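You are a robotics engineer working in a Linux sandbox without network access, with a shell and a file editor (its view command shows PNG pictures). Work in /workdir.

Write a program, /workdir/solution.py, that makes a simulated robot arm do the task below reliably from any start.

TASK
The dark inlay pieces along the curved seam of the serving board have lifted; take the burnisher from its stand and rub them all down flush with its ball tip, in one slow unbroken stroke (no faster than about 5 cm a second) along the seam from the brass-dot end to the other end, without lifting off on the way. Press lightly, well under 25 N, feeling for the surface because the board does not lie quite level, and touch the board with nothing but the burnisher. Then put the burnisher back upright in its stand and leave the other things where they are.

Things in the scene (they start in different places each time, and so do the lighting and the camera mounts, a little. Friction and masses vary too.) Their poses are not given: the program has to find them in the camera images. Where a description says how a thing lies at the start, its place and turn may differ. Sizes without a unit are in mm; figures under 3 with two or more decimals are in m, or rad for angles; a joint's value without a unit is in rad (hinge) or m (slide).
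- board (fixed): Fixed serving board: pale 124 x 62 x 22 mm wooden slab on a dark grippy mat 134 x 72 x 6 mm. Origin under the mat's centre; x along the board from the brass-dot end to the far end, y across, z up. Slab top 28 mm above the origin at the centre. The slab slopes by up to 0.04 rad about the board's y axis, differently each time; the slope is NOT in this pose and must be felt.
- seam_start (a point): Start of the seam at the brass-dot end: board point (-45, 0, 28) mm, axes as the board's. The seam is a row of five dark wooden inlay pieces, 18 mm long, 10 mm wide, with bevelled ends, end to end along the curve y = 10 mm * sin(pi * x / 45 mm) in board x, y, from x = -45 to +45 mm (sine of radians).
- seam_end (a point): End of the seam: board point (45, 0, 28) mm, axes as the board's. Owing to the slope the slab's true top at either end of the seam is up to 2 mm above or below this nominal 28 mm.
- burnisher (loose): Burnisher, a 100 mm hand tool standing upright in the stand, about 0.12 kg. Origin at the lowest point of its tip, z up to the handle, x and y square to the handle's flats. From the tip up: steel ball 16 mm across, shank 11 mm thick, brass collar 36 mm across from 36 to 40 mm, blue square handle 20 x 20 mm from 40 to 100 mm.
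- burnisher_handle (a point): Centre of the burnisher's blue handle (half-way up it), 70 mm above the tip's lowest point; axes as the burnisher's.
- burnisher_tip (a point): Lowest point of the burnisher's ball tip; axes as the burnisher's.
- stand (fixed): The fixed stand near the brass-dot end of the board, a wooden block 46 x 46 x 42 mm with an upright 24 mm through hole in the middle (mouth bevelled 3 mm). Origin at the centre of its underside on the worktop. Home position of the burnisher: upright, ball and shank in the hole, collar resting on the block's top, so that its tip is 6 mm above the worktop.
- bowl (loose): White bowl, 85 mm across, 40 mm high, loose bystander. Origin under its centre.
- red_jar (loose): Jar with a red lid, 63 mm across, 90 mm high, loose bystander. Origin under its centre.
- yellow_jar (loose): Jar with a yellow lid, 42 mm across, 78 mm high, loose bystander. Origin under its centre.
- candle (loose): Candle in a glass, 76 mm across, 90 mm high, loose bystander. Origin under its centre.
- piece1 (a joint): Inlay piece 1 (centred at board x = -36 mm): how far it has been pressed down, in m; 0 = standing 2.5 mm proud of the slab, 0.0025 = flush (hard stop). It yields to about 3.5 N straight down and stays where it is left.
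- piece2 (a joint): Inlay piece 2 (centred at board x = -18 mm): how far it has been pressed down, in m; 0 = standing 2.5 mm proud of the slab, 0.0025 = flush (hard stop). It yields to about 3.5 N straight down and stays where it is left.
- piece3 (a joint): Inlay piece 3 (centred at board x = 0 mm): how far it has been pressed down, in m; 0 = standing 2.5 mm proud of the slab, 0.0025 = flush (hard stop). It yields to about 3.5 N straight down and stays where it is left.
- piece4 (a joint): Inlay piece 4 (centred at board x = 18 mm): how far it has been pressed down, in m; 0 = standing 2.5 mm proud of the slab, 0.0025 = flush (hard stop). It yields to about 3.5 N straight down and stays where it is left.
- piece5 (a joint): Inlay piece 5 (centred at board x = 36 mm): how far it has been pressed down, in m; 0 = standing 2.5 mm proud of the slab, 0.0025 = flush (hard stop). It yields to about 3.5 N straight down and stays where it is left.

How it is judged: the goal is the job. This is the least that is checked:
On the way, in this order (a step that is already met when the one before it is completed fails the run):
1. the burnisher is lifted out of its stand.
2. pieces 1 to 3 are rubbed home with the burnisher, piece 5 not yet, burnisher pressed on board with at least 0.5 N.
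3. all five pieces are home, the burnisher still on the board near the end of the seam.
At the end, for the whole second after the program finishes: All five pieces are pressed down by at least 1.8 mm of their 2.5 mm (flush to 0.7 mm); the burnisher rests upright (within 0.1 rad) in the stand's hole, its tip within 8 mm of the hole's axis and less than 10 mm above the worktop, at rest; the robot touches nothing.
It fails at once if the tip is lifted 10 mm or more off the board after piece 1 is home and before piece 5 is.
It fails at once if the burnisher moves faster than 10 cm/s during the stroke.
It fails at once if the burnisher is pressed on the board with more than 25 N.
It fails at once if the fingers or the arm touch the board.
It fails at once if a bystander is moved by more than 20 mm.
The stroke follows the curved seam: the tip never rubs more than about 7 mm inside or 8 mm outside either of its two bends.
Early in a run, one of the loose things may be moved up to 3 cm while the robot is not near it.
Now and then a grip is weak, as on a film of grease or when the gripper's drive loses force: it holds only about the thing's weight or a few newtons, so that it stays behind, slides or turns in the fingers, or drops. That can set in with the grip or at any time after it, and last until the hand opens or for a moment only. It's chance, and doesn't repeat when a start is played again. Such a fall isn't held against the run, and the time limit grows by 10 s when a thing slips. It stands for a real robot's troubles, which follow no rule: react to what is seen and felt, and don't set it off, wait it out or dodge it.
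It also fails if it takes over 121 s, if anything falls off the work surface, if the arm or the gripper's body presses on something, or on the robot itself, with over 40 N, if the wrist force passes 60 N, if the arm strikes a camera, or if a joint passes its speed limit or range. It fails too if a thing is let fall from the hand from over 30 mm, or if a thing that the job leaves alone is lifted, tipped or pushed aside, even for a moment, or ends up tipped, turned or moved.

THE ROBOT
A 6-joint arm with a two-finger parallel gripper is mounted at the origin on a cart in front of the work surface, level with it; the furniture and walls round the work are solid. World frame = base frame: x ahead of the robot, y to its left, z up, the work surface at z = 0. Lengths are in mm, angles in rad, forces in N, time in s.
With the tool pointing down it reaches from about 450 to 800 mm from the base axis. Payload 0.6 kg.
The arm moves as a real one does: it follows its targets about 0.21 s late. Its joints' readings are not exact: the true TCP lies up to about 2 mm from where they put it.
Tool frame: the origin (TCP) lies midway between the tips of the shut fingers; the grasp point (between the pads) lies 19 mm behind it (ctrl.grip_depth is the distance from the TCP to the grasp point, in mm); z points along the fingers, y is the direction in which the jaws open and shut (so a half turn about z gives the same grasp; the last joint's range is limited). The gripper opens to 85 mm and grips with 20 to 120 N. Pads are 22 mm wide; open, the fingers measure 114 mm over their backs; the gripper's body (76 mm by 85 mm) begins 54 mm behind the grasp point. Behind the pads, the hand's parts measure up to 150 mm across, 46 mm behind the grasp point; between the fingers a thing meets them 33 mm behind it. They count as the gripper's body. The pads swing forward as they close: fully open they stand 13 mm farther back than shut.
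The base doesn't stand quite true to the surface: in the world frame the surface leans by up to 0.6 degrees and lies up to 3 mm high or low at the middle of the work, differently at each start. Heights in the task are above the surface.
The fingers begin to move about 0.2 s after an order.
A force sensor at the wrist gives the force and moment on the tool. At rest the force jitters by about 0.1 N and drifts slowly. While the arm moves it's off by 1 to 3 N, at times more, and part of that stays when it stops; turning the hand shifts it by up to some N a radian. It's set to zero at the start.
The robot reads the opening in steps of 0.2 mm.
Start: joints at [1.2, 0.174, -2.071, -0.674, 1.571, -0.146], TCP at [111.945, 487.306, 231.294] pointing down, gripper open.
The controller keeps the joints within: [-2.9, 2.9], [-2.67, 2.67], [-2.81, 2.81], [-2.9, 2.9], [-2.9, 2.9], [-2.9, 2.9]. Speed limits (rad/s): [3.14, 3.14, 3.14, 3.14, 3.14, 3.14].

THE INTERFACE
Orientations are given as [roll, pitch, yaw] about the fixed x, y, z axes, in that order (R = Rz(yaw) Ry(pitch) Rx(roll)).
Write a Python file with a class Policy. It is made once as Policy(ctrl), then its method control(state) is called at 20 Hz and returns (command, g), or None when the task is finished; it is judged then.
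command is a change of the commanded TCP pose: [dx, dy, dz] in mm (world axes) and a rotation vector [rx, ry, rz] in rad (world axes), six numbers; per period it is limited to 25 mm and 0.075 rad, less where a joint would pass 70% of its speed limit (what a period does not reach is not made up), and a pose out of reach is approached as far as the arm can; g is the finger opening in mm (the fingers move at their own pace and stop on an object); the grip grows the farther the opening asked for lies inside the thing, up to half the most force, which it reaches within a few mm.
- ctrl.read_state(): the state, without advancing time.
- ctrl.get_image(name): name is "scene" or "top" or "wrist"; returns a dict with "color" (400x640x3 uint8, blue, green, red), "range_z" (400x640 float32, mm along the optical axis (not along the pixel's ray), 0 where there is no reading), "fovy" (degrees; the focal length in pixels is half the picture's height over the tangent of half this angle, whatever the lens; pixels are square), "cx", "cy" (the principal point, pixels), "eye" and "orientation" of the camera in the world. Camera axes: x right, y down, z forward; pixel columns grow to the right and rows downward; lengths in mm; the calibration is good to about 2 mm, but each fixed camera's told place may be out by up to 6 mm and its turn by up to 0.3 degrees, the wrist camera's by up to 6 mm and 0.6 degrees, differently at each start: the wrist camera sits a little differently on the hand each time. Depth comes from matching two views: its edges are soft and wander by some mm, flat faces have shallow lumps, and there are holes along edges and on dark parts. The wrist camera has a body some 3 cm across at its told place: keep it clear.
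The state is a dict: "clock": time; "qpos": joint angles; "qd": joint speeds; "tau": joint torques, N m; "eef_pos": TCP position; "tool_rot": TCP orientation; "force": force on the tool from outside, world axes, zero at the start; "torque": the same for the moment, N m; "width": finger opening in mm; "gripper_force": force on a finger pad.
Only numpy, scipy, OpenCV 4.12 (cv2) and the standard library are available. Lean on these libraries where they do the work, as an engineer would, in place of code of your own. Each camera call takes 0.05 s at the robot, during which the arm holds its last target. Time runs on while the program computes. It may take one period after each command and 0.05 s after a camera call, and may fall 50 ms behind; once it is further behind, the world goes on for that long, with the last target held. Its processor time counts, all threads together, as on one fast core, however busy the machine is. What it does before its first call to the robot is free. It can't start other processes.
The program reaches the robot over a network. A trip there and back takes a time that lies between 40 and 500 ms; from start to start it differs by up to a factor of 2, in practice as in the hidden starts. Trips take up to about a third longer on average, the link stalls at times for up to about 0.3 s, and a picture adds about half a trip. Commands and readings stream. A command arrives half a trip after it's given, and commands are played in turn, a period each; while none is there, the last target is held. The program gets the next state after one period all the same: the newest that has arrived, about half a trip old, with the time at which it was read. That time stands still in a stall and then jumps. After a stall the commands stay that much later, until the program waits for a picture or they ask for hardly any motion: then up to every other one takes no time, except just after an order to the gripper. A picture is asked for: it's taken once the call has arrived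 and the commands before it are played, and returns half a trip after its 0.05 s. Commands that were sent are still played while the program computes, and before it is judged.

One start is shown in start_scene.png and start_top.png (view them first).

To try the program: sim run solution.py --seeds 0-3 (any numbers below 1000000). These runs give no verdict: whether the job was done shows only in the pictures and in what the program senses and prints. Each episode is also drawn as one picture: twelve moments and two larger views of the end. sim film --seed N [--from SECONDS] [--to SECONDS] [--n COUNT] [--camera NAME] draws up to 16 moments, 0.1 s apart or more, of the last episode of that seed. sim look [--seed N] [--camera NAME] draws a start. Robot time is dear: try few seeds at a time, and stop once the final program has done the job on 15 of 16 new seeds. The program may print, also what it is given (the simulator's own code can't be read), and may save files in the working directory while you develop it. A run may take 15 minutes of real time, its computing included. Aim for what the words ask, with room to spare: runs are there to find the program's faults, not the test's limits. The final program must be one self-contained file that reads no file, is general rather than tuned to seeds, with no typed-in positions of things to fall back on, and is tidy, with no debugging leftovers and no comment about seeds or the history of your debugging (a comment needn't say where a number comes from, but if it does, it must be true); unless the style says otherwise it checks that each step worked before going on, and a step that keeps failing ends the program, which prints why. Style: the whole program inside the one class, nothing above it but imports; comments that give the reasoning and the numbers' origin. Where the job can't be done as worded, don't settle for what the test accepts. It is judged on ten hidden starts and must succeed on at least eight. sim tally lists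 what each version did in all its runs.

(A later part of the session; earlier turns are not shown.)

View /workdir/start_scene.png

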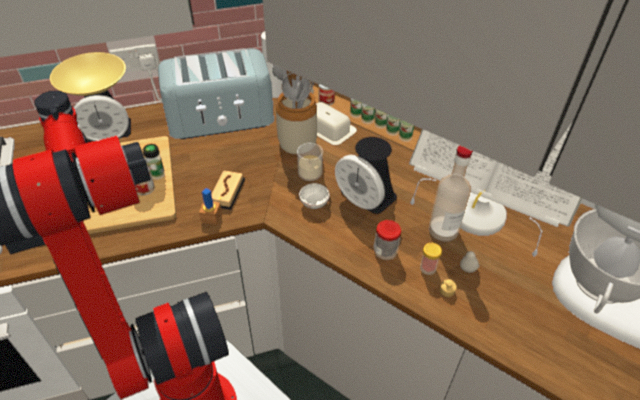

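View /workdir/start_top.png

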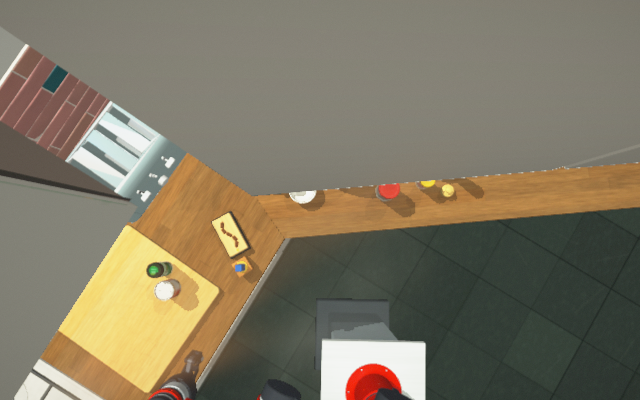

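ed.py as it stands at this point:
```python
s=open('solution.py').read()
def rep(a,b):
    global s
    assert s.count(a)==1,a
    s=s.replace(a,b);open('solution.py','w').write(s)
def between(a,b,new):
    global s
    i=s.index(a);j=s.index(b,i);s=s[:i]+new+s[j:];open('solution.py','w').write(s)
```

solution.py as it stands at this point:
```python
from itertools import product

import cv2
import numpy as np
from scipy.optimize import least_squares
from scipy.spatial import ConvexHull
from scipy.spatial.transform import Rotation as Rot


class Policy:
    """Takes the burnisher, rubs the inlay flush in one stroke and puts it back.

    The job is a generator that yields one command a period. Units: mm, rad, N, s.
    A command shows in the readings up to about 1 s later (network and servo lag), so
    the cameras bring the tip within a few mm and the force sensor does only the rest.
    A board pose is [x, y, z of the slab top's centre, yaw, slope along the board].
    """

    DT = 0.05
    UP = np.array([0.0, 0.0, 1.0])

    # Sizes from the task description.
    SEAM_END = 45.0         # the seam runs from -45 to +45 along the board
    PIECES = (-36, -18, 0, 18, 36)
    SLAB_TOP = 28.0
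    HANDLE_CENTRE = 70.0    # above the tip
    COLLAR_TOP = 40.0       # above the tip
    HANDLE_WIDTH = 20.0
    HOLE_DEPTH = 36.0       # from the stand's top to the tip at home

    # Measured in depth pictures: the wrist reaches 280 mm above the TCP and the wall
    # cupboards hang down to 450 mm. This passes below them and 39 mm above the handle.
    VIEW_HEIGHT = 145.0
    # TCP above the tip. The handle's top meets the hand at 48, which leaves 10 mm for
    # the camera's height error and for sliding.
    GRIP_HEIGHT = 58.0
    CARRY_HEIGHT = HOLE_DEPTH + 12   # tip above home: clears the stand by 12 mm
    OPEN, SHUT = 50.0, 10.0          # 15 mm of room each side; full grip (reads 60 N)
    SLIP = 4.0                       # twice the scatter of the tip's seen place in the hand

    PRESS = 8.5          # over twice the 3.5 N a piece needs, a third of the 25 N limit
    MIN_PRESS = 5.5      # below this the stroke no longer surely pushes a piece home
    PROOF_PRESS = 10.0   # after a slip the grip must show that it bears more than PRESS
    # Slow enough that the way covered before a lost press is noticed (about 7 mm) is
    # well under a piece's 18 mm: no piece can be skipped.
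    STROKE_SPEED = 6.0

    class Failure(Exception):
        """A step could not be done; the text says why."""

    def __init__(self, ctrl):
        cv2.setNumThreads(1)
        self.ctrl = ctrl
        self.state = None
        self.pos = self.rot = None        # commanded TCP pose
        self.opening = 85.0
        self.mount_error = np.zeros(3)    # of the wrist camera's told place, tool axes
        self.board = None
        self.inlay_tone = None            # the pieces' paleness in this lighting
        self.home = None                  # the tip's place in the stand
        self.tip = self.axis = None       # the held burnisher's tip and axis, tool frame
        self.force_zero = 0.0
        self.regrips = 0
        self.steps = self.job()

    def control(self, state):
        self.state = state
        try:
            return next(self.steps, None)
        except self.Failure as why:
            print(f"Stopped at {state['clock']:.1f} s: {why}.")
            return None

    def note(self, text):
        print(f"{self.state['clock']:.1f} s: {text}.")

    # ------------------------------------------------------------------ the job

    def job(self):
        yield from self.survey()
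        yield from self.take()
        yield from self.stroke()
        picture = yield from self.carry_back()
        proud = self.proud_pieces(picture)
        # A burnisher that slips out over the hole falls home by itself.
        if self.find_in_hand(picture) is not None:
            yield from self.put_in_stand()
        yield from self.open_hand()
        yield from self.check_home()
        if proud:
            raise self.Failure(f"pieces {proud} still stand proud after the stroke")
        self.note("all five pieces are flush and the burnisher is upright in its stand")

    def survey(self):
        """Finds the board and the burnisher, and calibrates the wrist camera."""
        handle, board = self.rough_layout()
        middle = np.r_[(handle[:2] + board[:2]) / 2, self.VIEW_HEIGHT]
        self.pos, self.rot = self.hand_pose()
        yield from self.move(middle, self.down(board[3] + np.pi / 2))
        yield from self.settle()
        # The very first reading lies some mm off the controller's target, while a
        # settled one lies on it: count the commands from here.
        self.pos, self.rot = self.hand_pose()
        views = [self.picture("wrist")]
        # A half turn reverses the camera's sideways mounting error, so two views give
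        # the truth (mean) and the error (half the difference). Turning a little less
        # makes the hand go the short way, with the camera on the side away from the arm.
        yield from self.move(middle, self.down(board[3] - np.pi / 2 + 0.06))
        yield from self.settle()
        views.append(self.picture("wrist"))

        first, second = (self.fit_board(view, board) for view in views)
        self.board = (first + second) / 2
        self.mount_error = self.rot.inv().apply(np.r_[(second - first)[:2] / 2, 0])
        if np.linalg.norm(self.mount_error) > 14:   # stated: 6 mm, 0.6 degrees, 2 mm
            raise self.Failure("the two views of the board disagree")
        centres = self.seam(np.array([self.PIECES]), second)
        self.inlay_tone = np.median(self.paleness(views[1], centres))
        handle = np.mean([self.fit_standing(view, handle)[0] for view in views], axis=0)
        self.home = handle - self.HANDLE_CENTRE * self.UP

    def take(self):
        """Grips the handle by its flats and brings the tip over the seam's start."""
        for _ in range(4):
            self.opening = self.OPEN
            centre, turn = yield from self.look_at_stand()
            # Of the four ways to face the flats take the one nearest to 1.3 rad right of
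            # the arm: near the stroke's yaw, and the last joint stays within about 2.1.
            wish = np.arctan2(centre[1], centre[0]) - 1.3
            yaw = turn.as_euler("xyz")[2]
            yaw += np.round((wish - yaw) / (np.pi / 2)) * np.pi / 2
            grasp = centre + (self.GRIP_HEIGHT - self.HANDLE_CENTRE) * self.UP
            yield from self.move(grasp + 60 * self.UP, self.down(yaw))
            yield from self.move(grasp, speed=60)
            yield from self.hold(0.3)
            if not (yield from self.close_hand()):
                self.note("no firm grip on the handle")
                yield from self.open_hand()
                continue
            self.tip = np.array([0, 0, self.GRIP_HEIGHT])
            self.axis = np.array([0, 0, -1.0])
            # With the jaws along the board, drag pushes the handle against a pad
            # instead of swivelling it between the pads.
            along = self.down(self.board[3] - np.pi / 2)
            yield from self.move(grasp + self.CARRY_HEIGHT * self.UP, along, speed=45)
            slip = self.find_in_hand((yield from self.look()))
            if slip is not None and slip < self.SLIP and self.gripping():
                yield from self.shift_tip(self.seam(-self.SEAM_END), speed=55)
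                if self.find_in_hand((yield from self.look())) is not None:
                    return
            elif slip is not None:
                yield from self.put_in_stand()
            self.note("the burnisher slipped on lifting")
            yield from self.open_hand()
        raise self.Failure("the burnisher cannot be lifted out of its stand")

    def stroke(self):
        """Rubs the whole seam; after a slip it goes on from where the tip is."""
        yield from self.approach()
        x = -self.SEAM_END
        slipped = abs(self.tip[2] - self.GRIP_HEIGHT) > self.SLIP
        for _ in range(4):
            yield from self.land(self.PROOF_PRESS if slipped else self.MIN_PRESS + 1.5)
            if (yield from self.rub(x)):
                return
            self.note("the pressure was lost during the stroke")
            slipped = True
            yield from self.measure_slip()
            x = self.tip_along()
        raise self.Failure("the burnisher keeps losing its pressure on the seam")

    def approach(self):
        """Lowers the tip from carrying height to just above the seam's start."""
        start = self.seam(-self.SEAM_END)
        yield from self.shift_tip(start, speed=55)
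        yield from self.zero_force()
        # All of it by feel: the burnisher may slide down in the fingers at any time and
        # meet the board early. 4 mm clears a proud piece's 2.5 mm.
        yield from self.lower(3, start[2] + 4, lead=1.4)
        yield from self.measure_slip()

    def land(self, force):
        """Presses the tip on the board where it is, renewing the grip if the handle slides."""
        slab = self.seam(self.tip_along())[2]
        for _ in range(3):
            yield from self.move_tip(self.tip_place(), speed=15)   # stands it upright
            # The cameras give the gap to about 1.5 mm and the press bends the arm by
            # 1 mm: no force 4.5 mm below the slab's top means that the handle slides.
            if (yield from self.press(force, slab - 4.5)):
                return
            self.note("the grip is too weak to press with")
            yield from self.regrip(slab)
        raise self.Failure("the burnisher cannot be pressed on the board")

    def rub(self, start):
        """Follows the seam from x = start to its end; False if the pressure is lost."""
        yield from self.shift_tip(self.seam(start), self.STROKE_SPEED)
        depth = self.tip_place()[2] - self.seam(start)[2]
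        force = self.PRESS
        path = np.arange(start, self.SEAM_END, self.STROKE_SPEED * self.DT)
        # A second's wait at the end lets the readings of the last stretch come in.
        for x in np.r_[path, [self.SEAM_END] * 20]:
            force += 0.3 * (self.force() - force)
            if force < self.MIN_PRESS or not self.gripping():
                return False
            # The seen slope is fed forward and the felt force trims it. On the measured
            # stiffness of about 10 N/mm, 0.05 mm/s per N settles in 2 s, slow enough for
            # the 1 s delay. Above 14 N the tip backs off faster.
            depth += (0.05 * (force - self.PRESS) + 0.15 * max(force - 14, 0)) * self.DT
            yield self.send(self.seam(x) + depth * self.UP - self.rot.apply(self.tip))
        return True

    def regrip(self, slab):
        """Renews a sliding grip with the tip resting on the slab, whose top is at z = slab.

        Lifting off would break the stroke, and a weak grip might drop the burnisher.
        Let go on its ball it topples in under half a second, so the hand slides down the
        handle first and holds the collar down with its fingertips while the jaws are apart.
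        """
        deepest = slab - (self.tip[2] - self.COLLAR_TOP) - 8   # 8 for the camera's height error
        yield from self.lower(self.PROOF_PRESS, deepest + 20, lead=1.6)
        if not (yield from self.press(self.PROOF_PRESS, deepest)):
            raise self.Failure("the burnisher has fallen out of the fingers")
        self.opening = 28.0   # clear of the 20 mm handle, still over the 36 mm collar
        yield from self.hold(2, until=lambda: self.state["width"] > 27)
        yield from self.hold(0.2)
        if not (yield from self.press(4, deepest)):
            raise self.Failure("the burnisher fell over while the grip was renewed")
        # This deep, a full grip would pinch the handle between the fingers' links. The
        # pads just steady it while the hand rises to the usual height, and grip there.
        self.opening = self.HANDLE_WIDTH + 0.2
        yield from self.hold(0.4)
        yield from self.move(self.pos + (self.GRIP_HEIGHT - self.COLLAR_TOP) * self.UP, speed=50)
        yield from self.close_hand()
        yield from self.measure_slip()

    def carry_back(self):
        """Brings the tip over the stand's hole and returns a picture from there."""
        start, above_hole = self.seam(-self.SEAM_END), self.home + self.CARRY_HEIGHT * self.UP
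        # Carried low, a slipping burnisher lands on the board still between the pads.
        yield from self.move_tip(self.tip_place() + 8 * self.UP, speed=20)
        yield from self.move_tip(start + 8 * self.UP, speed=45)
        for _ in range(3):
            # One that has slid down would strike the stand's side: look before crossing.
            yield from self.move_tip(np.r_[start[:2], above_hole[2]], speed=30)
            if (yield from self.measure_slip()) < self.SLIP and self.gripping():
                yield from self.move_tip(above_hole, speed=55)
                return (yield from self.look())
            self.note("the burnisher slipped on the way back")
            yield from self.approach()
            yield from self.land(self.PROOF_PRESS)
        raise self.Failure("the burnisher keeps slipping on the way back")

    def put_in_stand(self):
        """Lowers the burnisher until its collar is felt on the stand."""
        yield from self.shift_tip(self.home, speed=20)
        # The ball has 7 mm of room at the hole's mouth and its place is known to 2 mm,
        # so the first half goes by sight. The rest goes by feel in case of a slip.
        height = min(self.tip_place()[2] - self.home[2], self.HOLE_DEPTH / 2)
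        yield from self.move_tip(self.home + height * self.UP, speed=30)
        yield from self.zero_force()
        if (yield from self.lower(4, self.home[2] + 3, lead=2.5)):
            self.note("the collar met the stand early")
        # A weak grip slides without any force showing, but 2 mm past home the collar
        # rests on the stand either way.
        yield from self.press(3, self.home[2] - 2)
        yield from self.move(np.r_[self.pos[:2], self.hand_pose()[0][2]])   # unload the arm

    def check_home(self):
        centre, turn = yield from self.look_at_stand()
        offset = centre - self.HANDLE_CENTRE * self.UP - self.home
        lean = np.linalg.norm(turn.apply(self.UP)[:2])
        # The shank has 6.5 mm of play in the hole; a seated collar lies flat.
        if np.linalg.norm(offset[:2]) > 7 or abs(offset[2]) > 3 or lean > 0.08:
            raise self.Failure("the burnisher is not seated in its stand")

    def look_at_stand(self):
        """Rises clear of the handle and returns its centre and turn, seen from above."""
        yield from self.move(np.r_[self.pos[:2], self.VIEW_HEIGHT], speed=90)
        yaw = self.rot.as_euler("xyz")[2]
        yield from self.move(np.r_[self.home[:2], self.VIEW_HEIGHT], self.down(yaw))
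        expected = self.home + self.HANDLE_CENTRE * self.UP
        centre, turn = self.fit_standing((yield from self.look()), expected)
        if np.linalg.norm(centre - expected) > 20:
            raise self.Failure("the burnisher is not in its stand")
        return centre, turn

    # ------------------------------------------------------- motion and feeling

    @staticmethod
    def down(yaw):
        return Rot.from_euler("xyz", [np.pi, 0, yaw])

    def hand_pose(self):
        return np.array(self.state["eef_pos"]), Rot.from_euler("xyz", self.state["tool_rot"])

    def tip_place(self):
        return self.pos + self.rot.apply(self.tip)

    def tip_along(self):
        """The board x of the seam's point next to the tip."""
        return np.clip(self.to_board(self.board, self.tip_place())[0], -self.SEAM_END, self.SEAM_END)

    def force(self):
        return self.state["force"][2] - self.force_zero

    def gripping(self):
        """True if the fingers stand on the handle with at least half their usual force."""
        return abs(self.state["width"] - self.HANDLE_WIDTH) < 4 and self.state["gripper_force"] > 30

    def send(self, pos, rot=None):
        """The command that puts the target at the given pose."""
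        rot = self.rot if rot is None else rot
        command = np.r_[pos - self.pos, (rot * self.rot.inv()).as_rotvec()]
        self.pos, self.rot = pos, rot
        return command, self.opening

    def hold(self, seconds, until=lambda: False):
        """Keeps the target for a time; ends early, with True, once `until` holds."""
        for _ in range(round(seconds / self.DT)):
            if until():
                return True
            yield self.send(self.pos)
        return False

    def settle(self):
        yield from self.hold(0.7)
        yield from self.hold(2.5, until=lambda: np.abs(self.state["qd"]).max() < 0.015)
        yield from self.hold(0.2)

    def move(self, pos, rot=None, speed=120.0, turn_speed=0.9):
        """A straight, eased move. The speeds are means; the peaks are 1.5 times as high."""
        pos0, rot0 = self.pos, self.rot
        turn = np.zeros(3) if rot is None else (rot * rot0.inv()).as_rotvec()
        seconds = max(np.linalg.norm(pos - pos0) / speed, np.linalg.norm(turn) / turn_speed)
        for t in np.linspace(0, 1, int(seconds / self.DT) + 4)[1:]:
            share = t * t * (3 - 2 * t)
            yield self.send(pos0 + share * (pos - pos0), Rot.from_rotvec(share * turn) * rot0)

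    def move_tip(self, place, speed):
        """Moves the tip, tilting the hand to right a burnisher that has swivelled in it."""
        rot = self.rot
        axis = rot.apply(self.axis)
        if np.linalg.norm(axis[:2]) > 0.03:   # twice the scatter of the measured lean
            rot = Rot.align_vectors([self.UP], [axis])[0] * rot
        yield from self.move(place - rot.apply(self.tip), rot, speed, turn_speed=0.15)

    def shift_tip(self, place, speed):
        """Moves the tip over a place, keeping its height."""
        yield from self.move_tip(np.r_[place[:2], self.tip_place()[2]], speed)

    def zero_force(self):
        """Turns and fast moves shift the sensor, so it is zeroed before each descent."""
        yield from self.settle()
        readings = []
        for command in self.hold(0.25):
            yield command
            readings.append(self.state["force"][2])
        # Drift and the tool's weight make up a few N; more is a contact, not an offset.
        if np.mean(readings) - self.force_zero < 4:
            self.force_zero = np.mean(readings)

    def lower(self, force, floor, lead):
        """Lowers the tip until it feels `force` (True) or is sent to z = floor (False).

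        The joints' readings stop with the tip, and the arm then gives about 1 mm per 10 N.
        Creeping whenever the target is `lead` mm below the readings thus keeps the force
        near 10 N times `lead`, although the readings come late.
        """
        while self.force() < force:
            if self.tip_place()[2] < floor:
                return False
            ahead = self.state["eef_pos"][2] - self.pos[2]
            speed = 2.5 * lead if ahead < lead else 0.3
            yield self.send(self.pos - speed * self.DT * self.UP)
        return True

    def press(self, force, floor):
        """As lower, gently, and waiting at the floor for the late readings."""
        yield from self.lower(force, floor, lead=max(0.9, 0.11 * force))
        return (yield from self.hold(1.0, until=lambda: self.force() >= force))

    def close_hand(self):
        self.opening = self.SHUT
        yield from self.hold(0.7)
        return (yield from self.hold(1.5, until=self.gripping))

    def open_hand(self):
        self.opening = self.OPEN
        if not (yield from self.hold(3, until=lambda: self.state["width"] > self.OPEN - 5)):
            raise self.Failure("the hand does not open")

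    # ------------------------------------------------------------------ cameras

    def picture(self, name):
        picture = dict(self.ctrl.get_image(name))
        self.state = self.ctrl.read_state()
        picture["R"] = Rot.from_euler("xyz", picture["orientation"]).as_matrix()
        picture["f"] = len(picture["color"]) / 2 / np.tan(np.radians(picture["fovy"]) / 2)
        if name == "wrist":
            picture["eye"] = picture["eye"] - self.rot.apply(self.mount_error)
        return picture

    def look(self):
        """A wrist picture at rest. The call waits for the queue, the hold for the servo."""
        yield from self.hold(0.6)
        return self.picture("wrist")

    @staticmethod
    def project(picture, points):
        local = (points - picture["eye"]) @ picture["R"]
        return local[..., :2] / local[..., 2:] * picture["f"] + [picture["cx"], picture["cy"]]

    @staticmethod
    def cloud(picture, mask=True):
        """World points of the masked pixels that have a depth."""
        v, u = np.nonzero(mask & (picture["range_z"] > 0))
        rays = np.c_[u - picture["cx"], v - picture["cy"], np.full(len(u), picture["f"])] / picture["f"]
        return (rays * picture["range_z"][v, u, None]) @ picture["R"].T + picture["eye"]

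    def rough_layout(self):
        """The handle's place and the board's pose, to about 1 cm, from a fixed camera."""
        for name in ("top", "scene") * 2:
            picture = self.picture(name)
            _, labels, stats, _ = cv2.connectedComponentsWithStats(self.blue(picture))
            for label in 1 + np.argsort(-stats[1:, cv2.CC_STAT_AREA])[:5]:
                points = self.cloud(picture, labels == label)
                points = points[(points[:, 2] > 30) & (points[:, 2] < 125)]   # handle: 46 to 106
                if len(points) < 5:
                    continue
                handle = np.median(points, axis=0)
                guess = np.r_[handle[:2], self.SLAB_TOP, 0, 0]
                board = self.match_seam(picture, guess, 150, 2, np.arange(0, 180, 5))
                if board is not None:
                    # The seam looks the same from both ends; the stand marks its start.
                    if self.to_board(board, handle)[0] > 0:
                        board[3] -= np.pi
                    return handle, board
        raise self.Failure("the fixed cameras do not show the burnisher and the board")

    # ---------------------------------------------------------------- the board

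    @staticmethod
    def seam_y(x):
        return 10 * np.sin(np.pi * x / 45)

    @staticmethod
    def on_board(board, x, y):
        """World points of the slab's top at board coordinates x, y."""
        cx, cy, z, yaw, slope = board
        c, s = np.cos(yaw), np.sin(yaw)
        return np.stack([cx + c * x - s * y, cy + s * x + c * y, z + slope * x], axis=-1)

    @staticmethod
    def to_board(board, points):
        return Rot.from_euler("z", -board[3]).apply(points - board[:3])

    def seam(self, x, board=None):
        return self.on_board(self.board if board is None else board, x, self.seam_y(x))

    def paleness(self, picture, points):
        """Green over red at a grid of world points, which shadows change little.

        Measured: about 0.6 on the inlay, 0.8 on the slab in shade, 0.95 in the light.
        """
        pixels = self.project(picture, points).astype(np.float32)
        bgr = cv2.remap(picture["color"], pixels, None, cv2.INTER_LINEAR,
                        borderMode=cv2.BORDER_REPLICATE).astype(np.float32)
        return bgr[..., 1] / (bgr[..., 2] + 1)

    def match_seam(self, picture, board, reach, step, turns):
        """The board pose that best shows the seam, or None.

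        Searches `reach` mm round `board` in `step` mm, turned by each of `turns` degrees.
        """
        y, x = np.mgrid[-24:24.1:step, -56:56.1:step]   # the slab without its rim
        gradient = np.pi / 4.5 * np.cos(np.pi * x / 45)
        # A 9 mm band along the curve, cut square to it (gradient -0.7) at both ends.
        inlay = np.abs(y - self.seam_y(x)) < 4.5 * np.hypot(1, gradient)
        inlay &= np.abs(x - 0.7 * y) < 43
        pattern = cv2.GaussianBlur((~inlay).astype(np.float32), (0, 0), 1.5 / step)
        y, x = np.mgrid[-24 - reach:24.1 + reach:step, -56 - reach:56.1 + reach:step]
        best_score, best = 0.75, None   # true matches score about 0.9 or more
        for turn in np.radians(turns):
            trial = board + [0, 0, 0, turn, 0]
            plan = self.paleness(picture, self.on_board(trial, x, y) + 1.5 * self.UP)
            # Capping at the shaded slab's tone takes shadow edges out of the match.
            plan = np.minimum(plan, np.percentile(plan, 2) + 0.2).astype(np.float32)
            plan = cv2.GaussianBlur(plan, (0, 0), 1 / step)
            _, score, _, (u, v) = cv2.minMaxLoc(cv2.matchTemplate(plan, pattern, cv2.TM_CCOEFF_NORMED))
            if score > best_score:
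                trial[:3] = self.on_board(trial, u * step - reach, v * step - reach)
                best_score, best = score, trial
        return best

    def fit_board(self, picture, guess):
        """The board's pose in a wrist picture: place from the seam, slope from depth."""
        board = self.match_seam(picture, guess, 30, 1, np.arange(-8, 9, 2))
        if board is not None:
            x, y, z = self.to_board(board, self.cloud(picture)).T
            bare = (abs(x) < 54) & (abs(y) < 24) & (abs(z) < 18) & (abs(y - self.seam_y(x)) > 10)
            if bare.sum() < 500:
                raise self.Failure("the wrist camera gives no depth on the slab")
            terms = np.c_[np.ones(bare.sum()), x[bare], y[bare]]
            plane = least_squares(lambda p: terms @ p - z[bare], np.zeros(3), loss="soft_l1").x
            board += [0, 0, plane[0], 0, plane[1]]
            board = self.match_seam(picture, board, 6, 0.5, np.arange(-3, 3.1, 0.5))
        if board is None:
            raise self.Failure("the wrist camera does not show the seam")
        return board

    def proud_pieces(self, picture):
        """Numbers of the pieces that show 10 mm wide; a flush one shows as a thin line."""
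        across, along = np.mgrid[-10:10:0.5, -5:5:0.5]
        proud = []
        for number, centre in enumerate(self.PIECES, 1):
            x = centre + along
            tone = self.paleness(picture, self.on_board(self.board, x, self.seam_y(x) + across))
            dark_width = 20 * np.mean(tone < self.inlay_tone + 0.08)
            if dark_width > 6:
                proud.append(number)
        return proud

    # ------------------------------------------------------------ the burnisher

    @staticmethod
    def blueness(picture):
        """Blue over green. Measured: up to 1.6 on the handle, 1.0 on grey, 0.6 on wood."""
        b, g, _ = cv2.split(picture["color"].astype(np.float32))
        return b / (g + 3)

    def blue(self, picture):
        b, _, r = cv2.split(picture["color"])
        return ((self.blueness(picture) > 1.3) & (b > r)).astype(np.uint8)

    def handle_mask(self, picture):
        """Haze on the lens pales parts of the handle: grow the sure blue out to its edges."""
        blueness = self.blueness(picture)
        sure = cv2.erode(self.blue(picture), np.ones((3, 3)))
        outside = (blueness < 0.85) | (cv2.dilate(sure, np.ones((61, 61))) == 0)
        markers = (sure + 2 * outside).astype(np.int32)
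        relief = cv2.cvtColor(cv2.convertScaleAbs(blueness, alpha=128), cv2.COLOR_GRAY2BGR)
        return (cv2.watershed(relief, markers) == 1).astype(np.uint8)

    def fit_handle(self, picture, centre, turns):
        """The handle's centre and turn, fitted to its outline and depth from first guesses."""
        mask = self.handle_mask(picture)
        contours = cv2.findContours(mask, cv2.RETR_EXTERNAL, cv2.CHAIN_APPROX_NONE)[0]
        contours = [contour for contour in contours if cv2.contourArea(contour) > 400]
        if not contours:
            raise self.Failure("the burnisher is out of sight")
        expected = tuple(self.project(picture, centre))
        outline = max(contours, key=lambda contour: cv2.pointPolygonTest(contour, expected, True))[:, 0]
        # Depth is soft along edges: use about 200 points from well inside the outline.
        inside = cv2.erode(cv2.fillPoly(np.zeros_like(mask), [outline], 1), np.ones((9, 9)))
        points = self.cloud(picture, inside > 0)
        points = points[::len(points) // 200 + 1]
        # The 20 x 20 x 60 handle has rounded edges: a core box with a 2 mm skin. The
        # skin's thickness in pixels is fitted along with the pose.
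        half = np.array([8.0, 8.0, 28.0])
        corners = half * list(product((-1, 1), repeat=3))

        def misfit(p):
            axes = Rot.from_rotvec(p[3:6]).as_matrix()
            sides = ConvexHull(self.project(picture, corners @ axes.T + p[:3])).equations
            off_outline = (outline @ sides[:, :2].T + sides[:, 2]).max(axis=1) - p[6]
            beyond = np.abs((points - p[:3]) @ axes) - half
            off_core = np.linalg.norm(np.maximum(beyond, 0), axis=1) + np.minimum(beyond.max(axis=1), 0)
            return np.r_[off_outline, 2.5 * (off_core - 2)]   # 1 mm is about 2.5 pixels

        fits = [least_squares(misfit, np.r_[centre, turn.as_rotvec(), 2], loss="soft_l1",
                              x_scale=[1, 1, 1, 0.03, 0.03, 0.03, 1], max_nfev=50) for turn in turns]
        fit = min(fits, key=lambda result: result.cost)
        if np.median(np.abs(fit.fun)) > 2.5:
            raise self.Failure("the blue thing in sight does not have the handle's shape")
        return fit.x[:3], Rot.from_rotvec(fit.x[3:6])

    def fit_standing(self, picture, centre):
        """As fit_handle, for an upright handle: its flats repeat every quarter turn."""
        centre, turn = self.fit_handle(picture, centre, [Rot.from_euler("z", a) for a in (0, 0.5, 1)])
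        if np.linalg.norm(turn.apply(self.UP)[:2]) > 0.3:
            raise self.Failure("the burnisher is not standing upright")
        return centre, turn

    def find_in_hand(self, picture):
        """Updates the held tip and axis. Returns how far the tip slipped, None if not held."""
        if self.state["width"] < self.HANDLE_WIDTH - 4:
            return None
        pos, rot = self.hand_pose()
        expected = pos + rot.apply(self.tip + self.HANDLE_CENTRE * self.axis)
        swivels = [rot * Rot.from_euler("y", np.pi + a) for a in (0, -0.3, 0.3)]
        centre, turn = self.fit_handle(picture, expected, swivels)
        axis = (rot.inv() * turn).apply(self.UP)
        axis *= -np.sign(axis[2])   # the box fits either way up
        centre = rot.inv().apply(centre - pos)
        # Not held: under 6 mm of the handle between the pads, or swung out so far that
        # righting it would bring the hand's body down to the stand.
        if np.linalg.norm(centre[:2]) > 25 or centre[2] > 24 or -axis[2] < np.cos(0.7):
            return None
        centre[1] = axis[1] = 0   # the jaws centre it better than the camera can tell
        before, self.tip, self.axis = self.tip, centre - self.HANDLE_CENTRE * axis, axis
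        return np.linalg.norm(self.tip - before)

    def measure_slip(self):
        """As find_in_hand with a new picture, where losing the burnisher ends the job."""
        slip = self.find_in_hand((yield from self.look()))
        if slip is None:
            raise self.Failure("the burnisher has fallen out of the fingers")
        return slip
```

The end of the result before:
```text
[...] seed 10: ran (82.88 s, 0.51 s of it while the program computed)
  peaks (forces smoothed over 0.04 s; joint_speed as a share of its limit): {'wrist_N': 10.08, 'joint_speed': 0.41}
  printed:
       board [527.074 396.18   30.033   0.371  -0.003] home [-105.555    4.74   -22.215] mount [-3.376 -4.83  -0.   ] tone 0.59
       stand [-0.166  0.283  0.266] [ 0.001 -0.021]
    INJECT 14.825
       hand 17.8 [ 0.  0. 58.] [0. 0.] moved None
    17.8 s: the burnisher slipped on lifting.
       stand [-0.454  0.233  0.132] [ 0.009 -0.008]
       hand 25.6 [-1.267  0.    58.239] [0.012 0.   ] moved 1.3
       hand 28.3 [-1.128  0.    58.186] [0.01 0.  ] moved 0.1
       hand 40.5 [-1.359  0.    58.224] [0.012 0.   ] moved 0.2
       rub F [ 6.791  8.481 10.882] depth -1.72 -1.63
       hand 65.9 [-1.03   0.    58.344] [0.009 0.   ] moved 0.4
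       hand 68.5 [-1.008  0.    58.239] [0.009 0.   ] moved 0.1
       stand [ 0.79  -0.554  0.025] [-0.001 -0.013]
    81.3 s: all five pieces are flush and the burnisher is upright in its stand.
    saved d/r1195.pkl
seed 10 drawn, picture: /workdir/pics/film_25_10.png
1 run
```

```bash
cd /workdir; python3 - <<'E'
from ed import *
rep("while the hand rises to the usual height, and grip there.","while the hand rises 14 mm, 6 more than that needs.")
rep("""self.pos + (self.GRIP_HEIGHT - self.COLLAR_TOP) * self.UP, speed=50)
""","""self.pos + 14 * self.UP, speed=50)
        yield from self.hold(0.15)
""")
rep("""the arm then gives about 1 mm per 10 N.
        Creeping whenever the target is `lead` mm below the readings thus keeps the force
        near 10 N times `lead`, although the readings come late.""","""the arm then yields at about 10 N/mm.
        Creeping whenever the target is `lead` mm below the readings thus holds the first
        contact to about 10 N per mm of lead, although the readings come late.""")
rep("""        self.tip = self.axis = None       #""","""        self.tip = self.axis = None       #""")
E
cat solution.py; python3 -m pyflakes solution.py
```

```text
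from itertools import product

import cv2
import numpy as np
from scipy.optimize import least_squares
from scipy.spatial import ConvexHull
from scipy.spatial.transform import Rotation as Rot


class Policy:
    """Takes the burnisher, rubs the inlay flush in one stroke and puts it back.

    The job is a generator that yields one command a period. Units: mm, rad, N, s.
    A command shows in the readings up to about 1 s later (network and servo lag), so
    the cameras bring the tip within a few mm and the force sensor does only the rest.
    A board pose is [x, y, z of the slab top's centre, yaw, slope along the board].
    """

    DT = 0.05
    UP = np.array([0.0, 0.0, 1.0])

    # Sizes from the task description.
    SEAM_END = 45.0         # the seam runs from -45 to +45 along the board
    PIECES = (-36, -18, 0, 18, 36)
    SLAB_TOP = 28.0
    HANDLE_CENTRE = 70.0    # above the tip
    COLLAR_TOP = 40.0       # above the tip
    HANDLE_WIDTH = 20.0
    HOLE_DEPTH = 36.0       # from the stand's top to the tip at home

    # Measured in depth pictures: the wrist reaches 280 mm above the TCP and the wall
    # cupboards hang down to 450 mm. This passes below them and 39 mm above the handle.
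    VIEW_HEIGHT = 145.0
    # TCP above the tip. The handle's top meets the hand at 48, which leaves 10 mm for
    # the camera's height error and for sliding.
    GRIP_HEIGHT = 58.0
    CARRY_HEIGHT = HOLE_DEPTH + 12   # tip above home: clears the stand by 12 mm
    OPEN, SHUT = 50.0, 10.0          # 15 mm of room each side; full grip (reads 60 N)
    SLIP = 4.0                       # twice the scatter of the tip's seen place in the hand

    PRESS = 8.5          # over twice the 3.5 N a piece needs, a third of the 25 N limit
    MIN_PRESS = 5.5      # below this the stroke no longer surely pushes a piece home
    PROOF_PRESS = 10.0   # after a slip the grip must show that it bears more than PRESS
    # Slow enough that the way covered before a lost press is noticed (about 7 mm) is
    # well under a piece's 18 mm: no piece can be skipped.
    STROKE_SPEED = 6.0

    class Failure(Exception):
        """A step could not be done; the text says why."""

    def __init__(self, ctrl):
        cv2.setNumThreads(1)
        self.ctrl = ctrl
        self.state = None
        self.pos = self.rot = None        # commanded TCP pose
        self.opening = 85.0
        self.mount_error = np.zeros(3)    # of the wrist camera's told place, tool axes
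        self.board = None
        self.inlay_tone = None            # the pieces' paleness in this lighting
        self.home = None                  # the tip's place in the stand
        self.tip = self.axis = None       # the held burnisher's tip and axis, tool frame
        self.force_zero = 0.0
        self.regrips = 0
        self.steps = self.job()

    def control(self, state):
        self.state = state
        try:
            return next(self.steps, None)
        except self.Failure as why:
            print(f"Stopped at {state['clock']:.1f} s: {why}.")
            return None

    def note(self, text):
        print(f"{self.state['clock']:.1f} s: {text}.")

    # ------------------------------------------------------------------ the job

    def job(self):
        yield from self.survey()
        yield from self.take()
        yield from self.stroke()
        picture = yield from self.carry_back()
        proud = self.proud_pieces(picture)
        # A burnisher that slips out over the hole falls home by itself.
        if self.find_in_hand(picture) is not None:
            yield from self.put_in_stand()
        yield from self.open_hand()
        yield from self.check_home()
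        if proud:
            raise self.Failure(f"pieces {proud} still stand proud after the stroke")
        self.note("all five pieces are flush and the burnisher is upright in its stand")

    def survey(self):
        """Finds the board and the burnisher, and calibrates the wrist camera."""
        handle, board = self.rough_layout()
        middle = np.r_[(handle[:2] + board[:2]) / 2, self.VIEW_HEIGHT]
        self.pos, self.rot = self.hand_pose()
        yield from self.move(middle, self.down(board[3] + np.pi / 2))
        yield from self.settle()
        # The very first reading lies some mm off the controller's target, while a
        # settled one lies on it: count the commands from here.
        self.pos, self.rot = self.hand_pose()
        views = [self.picture("wrist")]
        # A half turn reverses the camera's sideways mounting error, so two views give
        # the truth (mean) and the error (half the difference). Turning a little less
        # makes the hand go the short way, with the camera on the side away from the arm.
        yield from self.move(middle, self.down(board[3] - np.pi / 2 + 0.06))
        yield from self.settle()
        views.append(self.picture("wrist"))

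        first, second = (self.fit_board(view, board) for view in views)
        self.board = (first + second) / 2
        self.mount_error = self.rot.inv().apply(np.r_[(second - first)[:2] / 2, 0])
        if np.linalg.norm(self.mount_error) > 14:   # stated: 6 mm, 0.6 degrees, 2 mm
            raise self.Failure("the two views of the board disagree")
        centres = self.seam(np.array([self.PIECES]), second)
        self.inlay_tone = np.median(self.paleness(views[1], centres))
        handle = np.mean([self.fit_standing(view, handle)[0] for view in views], axis=0)
        self.home = handle - self.HANDLE_CENTRE * self.UP

    def take(self):
        """Grips the handle by its flats and brings the tip over the seam's start."""
        for _ in range(4):
            self.opening = self.OPEN
            centre, turn = yield from self.look_at_stand()
            # Of the four ways to face the flats take the one nearest to 1.3 rad right of
            # the arm: near the stroke's yaw, and the last joint stays within about 2.1.
            wish = np.arctan2(centre[1], centre[0]) - 1.3
            yaw = turn.as_euler("xyz")[2]
            yaw += np.round((wish - yaw) / (np.pi / 2)) * np.pi / 2
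            grasp = centre + (self.GRIP_HEIGHT - self.HANDLE_CENTRE) * self.UP
            yield from self.move(grasp + 60 * self.UP, self.down(yaw))
            yield from self.move(grasp, speed=60)
            yield from self.hold(0.3)
            if not (yield from self.close_hand()):
                self.note("no firm grip on the handle")
                yield from self.open_hand()
                continue
            self.tip = np.array([0, 0, self.GRIP_HEIGHT])
            self.axis = np.array([0, 0, -1.0])
            # With the jaws along the board, drag pushes the handle against a pad
            # instead of swivelling it between the pads.
            along = self.down(self.board[3] - np.pi / 2)
            yield from self.move(grasp + self.CARRY_HEIGHT * self.UP, along, speed=45)
            slip = self.find_in_hand((yield from self.look()))
            if slip is not None and slip < self.SLIP and self.gripping():
                yield from self.shift_tip(self.seam(-self.SEAM_END), speed=55)
                if self.find_in_hand((yield from self.look())) is not None:
                    return
            elif slip is not None:
                yield from self.put_in_stand()
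            self.note("the burnisher slipped on lifting")
            yield from self.open_hand()
        raise self.Failure("the burnisher cannot be lifted out of its stand")

    def stroke(self):
        """Rubs the whole seam; after a slip it goes on from where the tip is."""
        yield from self.approach()
        x = -self.SEAM_END
        slipped = abs(self.tip[2] - self.GRIP_HEIGHT) > self.SLIP
        for _ in range(4):
            yield from self.land(self.PROOF_PRESS if slipped else self.MIN_PRESS + 1.5)
            if (yield from self.rub(x)):
                return
            self.note("the pressure was lost during the stroke")
            slipped = True
            yield from self.measure_slip()
            x = self.tip_along()
        raise self.Failure("the burnisher keeps losing its pressure on the seam")

    def approach(self):
        """Lowers the tip from carrying height to just above the seam's start."""
        start = self.seam(-self.SEAM_END)
        yield from self.shift_tip(start, speed=55)
        yield from self.zero_force()
        # All of it by feel: the burnisher may slide down in the fingers at any time and
        # meet the board early. 4 mm clears a proud piece's 2.5 mm.
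        yield from self.lower(3, start[2] + 4, lead=1.4)
        yield from self.measure_slip()

    def land(self, force):
        """Presses the tip on the board where it is, renewing the grip if the handle slides."""
        slab = self.seam(self.tip_along())[2]
        for _ in range(3):
            yield from self.move_tip(self.tip_place(), speed=15)   # stands it upright
            # The cameras give the gap to about 1.5 mm and the press bends the arm by
            # 1 mm: no force 4.5 mm below the slab's top means that the handle slides.
            if (yield from self.press(force, slab - 4.5)):
                return
            self.note("the grip is too weak to press with")
            yield from self.regrip(slab)
        raise self.Failure("the burnisher cannot be pressed on the board")

    def rub(self, start):
        """Follows the seam from x = start to its end; False if the pressure is lost."""
        yield from self.shift_tip(self.seam(start), self.STROKE_SPEED)
        depth = self.tip_place()[2] - self.seam(start)[2]
        force = self.PRESS
        path = np.arange(start, self.SEAM_END, self.STROKE_SPEED * self.DT)
        # A second's wait at the end lets the readings of the last stretch come in.
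        for x in np.r_[path, [self.SEAM_END] * 20]:
            force += 0.3 * (self.force() - force)
            if force < self.MIN_PRESS or not self.gripping():
                return False
            # The seen slope is fed forward and the felt force trims it. On the measured
            # stiffness of about 10 N/mm, 0.05 mm/s per N settles in 2 s, slow enough for
            # the 1 s delay. Above 14 N the tip backs off faster.
            depth += (0.05 * (force - self.PRESS) + 0.15 * max(force - 14, 0)) * self.DT
            yield self.send(self.seam(x) + depth * self.UP - self.rot.apply(self.tip))
        return True

    def regrip(self, slab):
        """Renews a sliding grip with the tip resting on the slab, whose top is at z = slab.

        Lifting off would break the stroke, and a weak grip might drop the burnisher.
        Let go on its ball it topples in under half a second, so the hand slides down the
        handle first and holds the collar down with its fingertips while the jaws are apart.
        """
        deepest = slab - (self.tip[2] - self.COLLAR_TOP) - 8   # 8 for the camera's height error
        yield from self.lower(self.PROOF_PRESS, deepest + 20, lead=1.6)
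        if not (yield from self.press(self.PROOF_PRESS, deepest)):
            raise self.Failure("the burnisher has fallen out of the fingers")
        self.opening = 28.0   # clear of the 20 mm handle, still over the 36 mm collar
        yield from self.hold(2, until=lambda: self.state["width"] > 27)
        yield from self.hold(0.2)
        if not (yield from self.press(4, deepest)):
            raise self.Failure("the burnisher fell over while the grip was renewed")
        # This deep, a full grip would pinch the handle between the fingers' links. The
        # pads just steady it while the hand rises 14 mm, 6 more than that needs.
        self.opening = self.HANDLE_WIDTH + 0.2
        yield from self.hold(0.4)
        yield from self.move(self.pos + 14 * self.UP, speed=50)
        yield from self.hold(0.15)
        yield from self.close_hand()
        yield from self.measure_slip()

    def carry_back(self):
        """Brings the tip over the stand's hole and returns a picture from there."""
        start, above_hole = self.seam(-self.SEAM_END), self.home + self.CARRY_HEIGHT * self.UP
        # Carried low, a slipping burnisher lands on the board still between the pads.
        yield from self.move_tip(self.tip_place() + 8 * self.UP, speed=20)
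        yield from self.move_tip(start + 8 * self.UP, speed=45)
        for _ in range(3):
            # One that has slid down would strike the stand's side: look before crossing.
            yield from self.move_tip(np.r_[start[:2], above_hole[2]], speed=30)
            if (yield from self.measure_slip()) < self.SLIP and self.gripping():
                yield from self.move_tip(above_hole, speed=55)
                return (yield from self.look())
            self.note("the burnisher slipped on the way back")
            yield from self.approach()
            yield from self.land(self.PROOF_PRESS)
        raise self.Failure("the burnisher keeps slipping on the way back")

    def put_in_stand(self):
        """Lowers the burnisher until its collar is felt on the stand."""
        yield from self.shift_tip(self.home, speed=20)
        # The ball has 7 mm of room at the hole's mouth and its place is known to 2 mm,
        # so the first half goes by sight. The rest goes by feel in case of a slip.
        height = min(self.tip_place()[2] - self.home[2], self.HOLE_DEPTH / 2)
        yield from self.move_tip(self.home + height * self.UP, speed=30)
        yield from self.zero_force()
        if (yield from self.lower(4, self.home[2] + 3, lead=2.5)):
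            self.note("the collar met the stand early")
        # A weak grip slides without any force showing, but 2 mm past home the collar
        # rests on the stand either way.
        yield from self.press(3, self.home[2] - 2)
        yield from self.move(np.r_[self.pos[:2], self.hand_pose()[0][2]])   # unload the arm

    def check_home(self):
        centre, turn = yield from self.look_at_stand()
        offset = centre - self.HANDLE_CENTRE * self.UP - self.home
        lean = np.linalg.norm(turn.apply(self.UP)[:2])
        # The shank has 6.5 mm of play in the hole; a seated collar lies flat.
        if np.linalg.norm(offset[:2]) > 7 or abs(offset[2]) > 3 or lean > 0.08:
            raise self.Failure("the burnisher is not seated in its stand")

    def look_at_stand(self):
        """Rises clear of the handle and returns its centre and turn, seen from above."""
        yield from self.move(np.r_[self.pos[:2], self.VIEW_HEIGHT], speed=90)
        yaw = self.rot.as_euler("xyz")[2]
        yield from self.move(np.r_[self.home[:2], self.VIEW_HEIGHT], self.down(yaw))
        expected = self.home + self.HANDLE_CENTRE * self.UP
        centre, turn = self.fit_standing((yield from self.look()), expected)
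        if np.linalg.norm(centre - expected) > 20:
            raise self.Failure("the burnisher is not in its stand")
        return centre, turn

    # ------------------------------------------------------- motion and feeling

    @staticmethod
    def down(yaw):
< truncated lines 293-319 >
...onds, until=lambda: False):
        """Keeps the target for a time; ends early, with True, once `until` holds."""
        for _ in range(round(seconds / self.DT)):
            if until():
                return True
            yield self.send(self.pos)
        return False

    def settle(self):
        yield from self.hold(0.7)
        yield from self.hold(2.5, until=lambda: np.abs(self.state["qd"]).max() < 0.015)
        yield from self.hold(0.2)

    def move(self, pos, rot=None, speed=120.0, turn_speed=0.9):
        """A straight, eased move. The speeds are means; the peaks are 1.5 times as high."""
        pos0, rot0 = self.pos, self.rot
        turn = np.zeros(3) if rot is None else (rot * rot0.inv()).as_rotvec()
        seconds = max(np.linalg.norm(pos - pos0) / speed, np.linalg.norm(turn) / turn_speed)
        for t in np.linspace(0, 1, int(seconds / self.DT) + 4)[1:]:
            share = t * t * (3 - 2 * t)
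            yield self.send(pos0 + share * (pos - pos0), Rot.from_rotvec(share * turn) * rot0)

    def move_tip(self, place, speed):
        """Moves the tip, tilting the hand to right a burnisher that has swivelled in it."""
        rot = self.rot
        axis = rot.apply(self.axis)
        if np.linalg.norm(axis[:2]) > 0.03:   # twice the scatter of the measured lean
            rot = Rot.align_vectors([self.UP], [axis])[0] * rot
        yield from self.move(place - rot.apply(self.tip), rot, speed, turn_speed=0.15)

    def shift_tip(self, place, speed):
        """Moves the tip over a place, keeping its height."""
        yield from self.move_tip(np.r_[place[:2], self.tip_place()[2]], speed)

    def zero_force(self):
        """Turns and fast moves shift the sensor, so it is zeroed before each descent."""
        yield from self.settle()
        readings = []
        for command in self.hold(0.25):
            yield command
            readings.append(self.state["force"][2])
        # Drift and the tool's weight make up a few N; more is a contact, not an offset.
        if np.mean(readings) - self.force_zero < 4:
            self.force_zero = np.mean(readings)

    def lower(self, force, floor, lead):
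        """Lowers the tip until it feels `force` (True) or is sent to z = floor (False).

        The joints' readings stop with the tip, and the arm then yields at about 10 N/mm.
        Creeping whenever the target is `lead` mm below the readings thus holds the first
        contact to about 10 N per mm of lead, although the readings come late.
        """
        while self.force() < force:
            if self.tip_place()[2] < floor:
                return False
            ahead = self.state["eef_pos"][2] - self.pos[2]
            speed = 2.5 * lead if ahead < lead else 0.3
            yield self.send(self.pos - speed * self.DT * self.UP)
        return True

    def press(self, force, floor):
        """As lower, gently, and waiting at the floor for the late readings."""
        yield from self.lower(force, floor, lead=max(0.9, 0.11 * force))
        return (yield from self.hold(1.0, until=lambda: self.force() >= force))

    def close_hand(self):
        self.opening = self.SHUT
        yield from self.hold(0.7)
        return (yield from self.hold(1.5, until=self.gripping))

    def open_hand(self):
        self.opening = self.OPEN
        if not (yield from self.hold(3, until=lambda: self.state["width"] > self.OPEN - 5)):
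            raise self.Failure("the hand does not open")

    # ------------------------------------------------------------------ cameras

    def picture(self, name):
        picture = dict(self.ctrl.get_image(name))
        self.state = self.ctrl.read_state()
        picture["R"] = Rot.from_euler("xyz", picture["orientation"]).as_matrix()
        picture["f"] = len(picture["color"]) / 2 / np.tan(np.radians(picture["fovy"]) / 2)
        if name == "wrist":
            picture["eye"] = picture["eye"] - self.rot.apply(self.mount_error)
        return picture

    def look(self):
        """A wrist picture at rest. The call waits for the queue, the hold for the servo."""
        yield from self.hold(0.6)
        return self.picture("wrist")

    @staticmethod
    def project(picture, points):
        local = (points - picture["eye"]) @ picture["R"]
        return local[..., :2] / local[..., 2:] * picture["f"] + [picture["cx"], picture["cy"]]

    @staticmethod
    def cloud(picture, mask=True):
        """World points of the masked pixels that have a depth."""
        v, u = np.nonzero(mask & (picture["range_z"] > 0))
        rays = np.c_[u - picture["cx"], v - picture["cy"], np.full(len(u), picture["f"])] / picture["f"]
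        return (rays * picture["range_z"][v, u, None]) @ picture["R"].T + picture["eye"]

    def rough_layout(self):
        """The handle's place and the board's pose, to about 1 cm, from a fixed camera."""
        for name in ("top", "scene") * 2:
            picture = self.picture(name)
            _, labels, stats, _ = cv2.connectedComponentsWithStats(self.blue(picture))
            for label in 1 + np.argsort(-stats[1:, cv2.CC_STAT_AREA])[:5]:
                points = self.cloud(picture, labels == label)
                points = points[(points[:, 2] > 30) & (points[:, 2] < 125)]   # handle: 46 to 106
                if len(points) < 5:
                    continue
                handle = np.median(points, axis=0)
                guess = np.r_[handle[:2], self.SLAB_TOP, 0, 0]
                board = self.match_seam(picture, guess, 150, 2, np.arange(0, 180, 5))
                if board is not None:
                    # The seam looks the same from both ends; the stand marks its start.
                    if self.to_board(board, handle)[0] > 0:
                        board[3] -= np.pi
                    return handle, board
        raise self.Failure("the fixed cameras do not show the burnisher and the board")

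    # ---------------------------------------------------------------- the board

    @staticmethod
    def seam_y(x):
        return 10 * np.sin(np.pi * x / 45)

    @staticmethod
    def on_board(board, x, y):
        """World points of the slab's top at board coordinates x, y."""
        cx, cy, z, yaw, slope = board
        c, s = np.cos(yaw), np.sin(yaw)
        return np.stack([cx + c * x - s * y, cy + s * x + c * y, z + slope * x], axis=-1)

    @staticmethod
    def to_board(board, points):
        return Rot.from_euler("z", -board[3]).apply(points - board[:3])

    def seam(self, x, board=None):
        return self.on_board(self.board if board is None else board, x, self.seam_y(x))

    def paleness(self, picture, points):
        """Green over red at a grid of world points, which shadows change little.

        Measured: about 0.6 on the inlay, 0.8 on the slab in shade, 0.95 in the light.
        """
        pixels = self.project(picture, points).astype(np.float32)
        bgr = cv2.remap(picture["color"], pixels, None, cv2.INTER_LINEAR,
                        borderMode=cv2.BORDER_REPLICATE).astype(np.float32)
        return bgr[..., 1] / (bgr[..., 2] + 1)

    def match_seam(self, picture, board, reach, step, turns):
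        """The board pose that best shows the seam, or None.

        Searches `reach` mm round `board` in `step` mm, turned by each of `turns` degrees.
        """
        y, x = np.mgrid[-24:24.1:step, -56:56.1:step]   # the slab without its rim
        gradient = np.pi / 4.5 * np.cos(np.pi * x / 45)
        # A 9 mm band along the curve, cut square to it (gradient -0.7) at both ends.
        inlay = np.abs(y - self.seam_y(x)) < 4.5 * np.hypot(1, gradient)
        inlay &= np.abs(x - 0.7 * y) < 43
        pattern = cv2.GaussianBlur((~inlay).astype(np.float32), (0, 0), 1.5 / step)
        y, x = np.mgrid[-24 - reach:24.1 + reach:step, -56 - reach:56.1 + reach:step]
        best_score, best = 0.75, None   # true matches score about 0.9 or more
        for turn in np.radians(turns):
            trial = board + [0, 0, 0, turn, 0]
            plan = self.paleness(picture, self.on_board(trial, x, y) + 1.5 * self.UP)
            # Capping at the shaded slab's tone takes shadow edges out of the match.
            plan = np.minimum(plan, np.percentile(plan, 2) + 0.2).astype(np.float32)
            plan = cv2.GaussianBlur(plan, (0, 0), 1 / step)
            _, score, _, (u, v) = cv2.minMaxLoc(cv2.matchTemplate(plan, pattern, cv2.TM_CCOEFF_NORMED))
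            if score > best_score:
                trial[:3] = self.on_board(trial, u * step - reach, v * step - reach)
                best_score, best = score, trial
        return best

    def fit_board(self, picture, guess):
        """The board's pose in a wrist picture: place from the seam, slope from depth."""
        board = self.match_seam(picture, guess, 30, 1, np.arange(-8, 9, 2))
        if board is not None:
            x, y, z = self.to_board(board, self.cloud(picture)).T
            bare = (abs(x) < 54) & (abs(y) < 24) & (abs(z) < 18) & (abs(y - self.seam_y(x)) > 10)
            if bare.sum() < 500:
                raise self.Failure("the wrist camera gives no depth on the slab")
            terms = np.c_[np.ones(bare.sum()), x[bare], y[bare]]
            plane = least_squares(lambda p: terms @ p - z[bare], np.zeros(3), loss="soft_l1").x
            board += [0, 0, plane[0], 0, plane[1]]
            board = self.match_seam(picture, board, 6, 0.5, np.arange(-3, 3.1, 0.5))
        if board is None:
            raise self.Failure("the wrist camera does not show the seam")
        return board

    def proud_pieces(self, picture):
        """Numbers of the pieces that show 10 mm wide; a flush one shows as a thin line."""
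        across, along = np.mgrid[-10:10:0.5, -5:5:0.5]
        proud = []
        for number, centre in enumerate(self.PIECES, 1):
            x = centre + along
            tone = self.paleness(picture, self.on_board(self.board, x, self.seam_y(x) + across))
            dark_width = 20 * np.mean(tone < self.inlay_tone + 0.08)
            if dark_width > 6:
                proud.append(number)
        return proud

    # ------------------------------------------------------------ the burnisher

    @staticmethod
    def blueness(picture):
        """Blue over green. Measured: up to 1.6 on the handle, 1.0 on grey, 0.6 on wood."""
        b, g, _ = cv2.split(picture["color"].astype(np.float32))
        return b / (g + 3)

    def blue(self, picture):
        b, _, r = cv2.split(picture["color"])
        return ((self.blueness(picture) > 1.3) & (b > r)).astype(np.uint8)

    def handle_mask(self, picture):
        """Haze on the lens pales parts of the handle: grow the sure blue out to its edges."""
        blueness = self.blueness(picture)
        sure = cv2.erode(self.blue(picture), np.ones((3, 3)))
        outside = (blueness < 0.85) | (cv2.dilate(sure, np.ones((61, 61))) == 0)
        markers = (sure + 2 * outside).astype(np.int32)
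        relief = cv2.cvtColor(cv2.convertScaleAbs(blueness, alpha=128), cv2.COLOR_GRAY2BGR)
        return (cv2.watershed(relief, markers) == 1).astype(np.uint8)

    def fit_handle(self, picture, centre, turns):
        """The handle's centre and turn, fitted to its outline and depth from first guesses."""
        mask = self.handle_mask(picture)
        contours = cv2.findContours(mask, cv2.RETR_EXTERNAL, cv2.CHAIN_APPROX_NONE)[0]
        contours = [contour for contour in contours if cv2.contourArea(contour) > 400]
        if not contours:
            raise self.Failure("the burnisher is out of sight")
        expected = tuple(self.project(picture, centre))
        outline = max(contours, key=lambda contour: cv2.pointPolygonTest(contour, expected, True))[:, 0]
        # Depth is soft along edges: use about 200 points from well inside the outline.
        inside = cv2.erode(cv2.fillPoly(np.zeros_like(mask), [outline], 1), np.ones((9, 9)))
        points = self.cloud(picture, inside > 0)
        points = points[::len(points) // 200 + 1]
        # The 20 x 20 x 60 handle has rounded edges: a core box with a 2 mm skin. The
        # skin's thickness in pixels is fitted along with the pose.
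        half = np.array([8.0, 8.0, 28.0])
        corners = half * list(product((-1, 1), repeat=3))

        def misfit(p):
            axes = Rot.from_rotvec(p[3:6]).as_matrix()
            sides = ConvexHull(self.project(picture, corners @ axes.T + p[:3])).equations
            off_outline = (outline @ sides[:, :2].T + sides[:, 2]).max(axis=1) - p[6]
            beyond = np.abs((points - p[:3]) @ axes) - half
            off_core = np.linalg.norm(np.maximum(beyond, 0), axis=1) + np.minimum(beyond.max(axis=1), 0)
            return np.r_[off_outline, 2.5 * (off_core - 2)]   # 1 mm is about 2.5 pixels

        fits = [least_squares(misfit, np.r_[centre, turn.as_rotvec(), 2], loss="soft_l1",
                              x_scale=[1, 1, 1, 0.03, 0.03, 0.03, 1], max_nfev=50) for turn in turns]
        fit = min(fits, key=lambda result: result.cost)
        if np.median(np.abs(fit.fun)) > 2.5:
            raise self.Failure("the blue thing in sight does not have the handle's shape")
        return fit.x[:3], Rot.from_rotvec(fit.x[3:6])

    def fit_standing(self, picture, centre):
        """As fit_handle, for an upright handle: its flats repeat every quarter turn."""
        centre, turn = self.fit_handle(picture, centre, [Rot.from_euler("z", a) for a in (0, 0.5, 1)])
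        if np.linalg.norm(turn.apply(self.UP)[:2]) > 0.3:
            raise self.Failure("the burnisher is not standing upright")
        return centre, turn

    def find_in_hand(self, picture):
        """Updates the held tip and axis. Returns how far the tip slipped, None if not held."""
        if self.state["width"] < self.HANDLE_WIDTH - 4:
            return None
        pos, rot = self.hand_pose()
        expected = pos + rot.apply(self.tip + self.HANDLE_CENTRE * self.axis)
        swivels = [rot * Rot.from_euler("y", np.pi + a) for a in (0, -0.3, 0.3)]
        centre, turn = self.fit_handle(picture, expected, swivels)
        axis = (rot.inv() * turn).apply(self.UP)
        axis *= -np.sign(axis[2])   # the box fits either way up
        centre = rot.inv().apply(centre - pos)
        # Not held: under 6 mm of the handle between the pads, or swung out so far that
        # righting it would bring the hand's body down to the stand.
        if np.linalg.norm(centre[:2]) > 25 or centre[2] > 24 or -axis[2] < np.cos(0.7):
            return None
        centre[1] = axis[1] = 0   # the jaws centre it better than the camera can tell
        before, self.tip, self.axis = self.tip, centre - self.HANDLE_CENTRE * axis, axis
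        return np.linalg.norm(self.tip - before)

    def measure_slip(self):
        """As find_in_hand with a new picture, where losing the burnisher ends the job."""
        slip = self.find_in_hand((yield from self.look()))
        if slip is None:
            raise self.Failure("the burnisher has fallen out of the fingers")
        return slip
```

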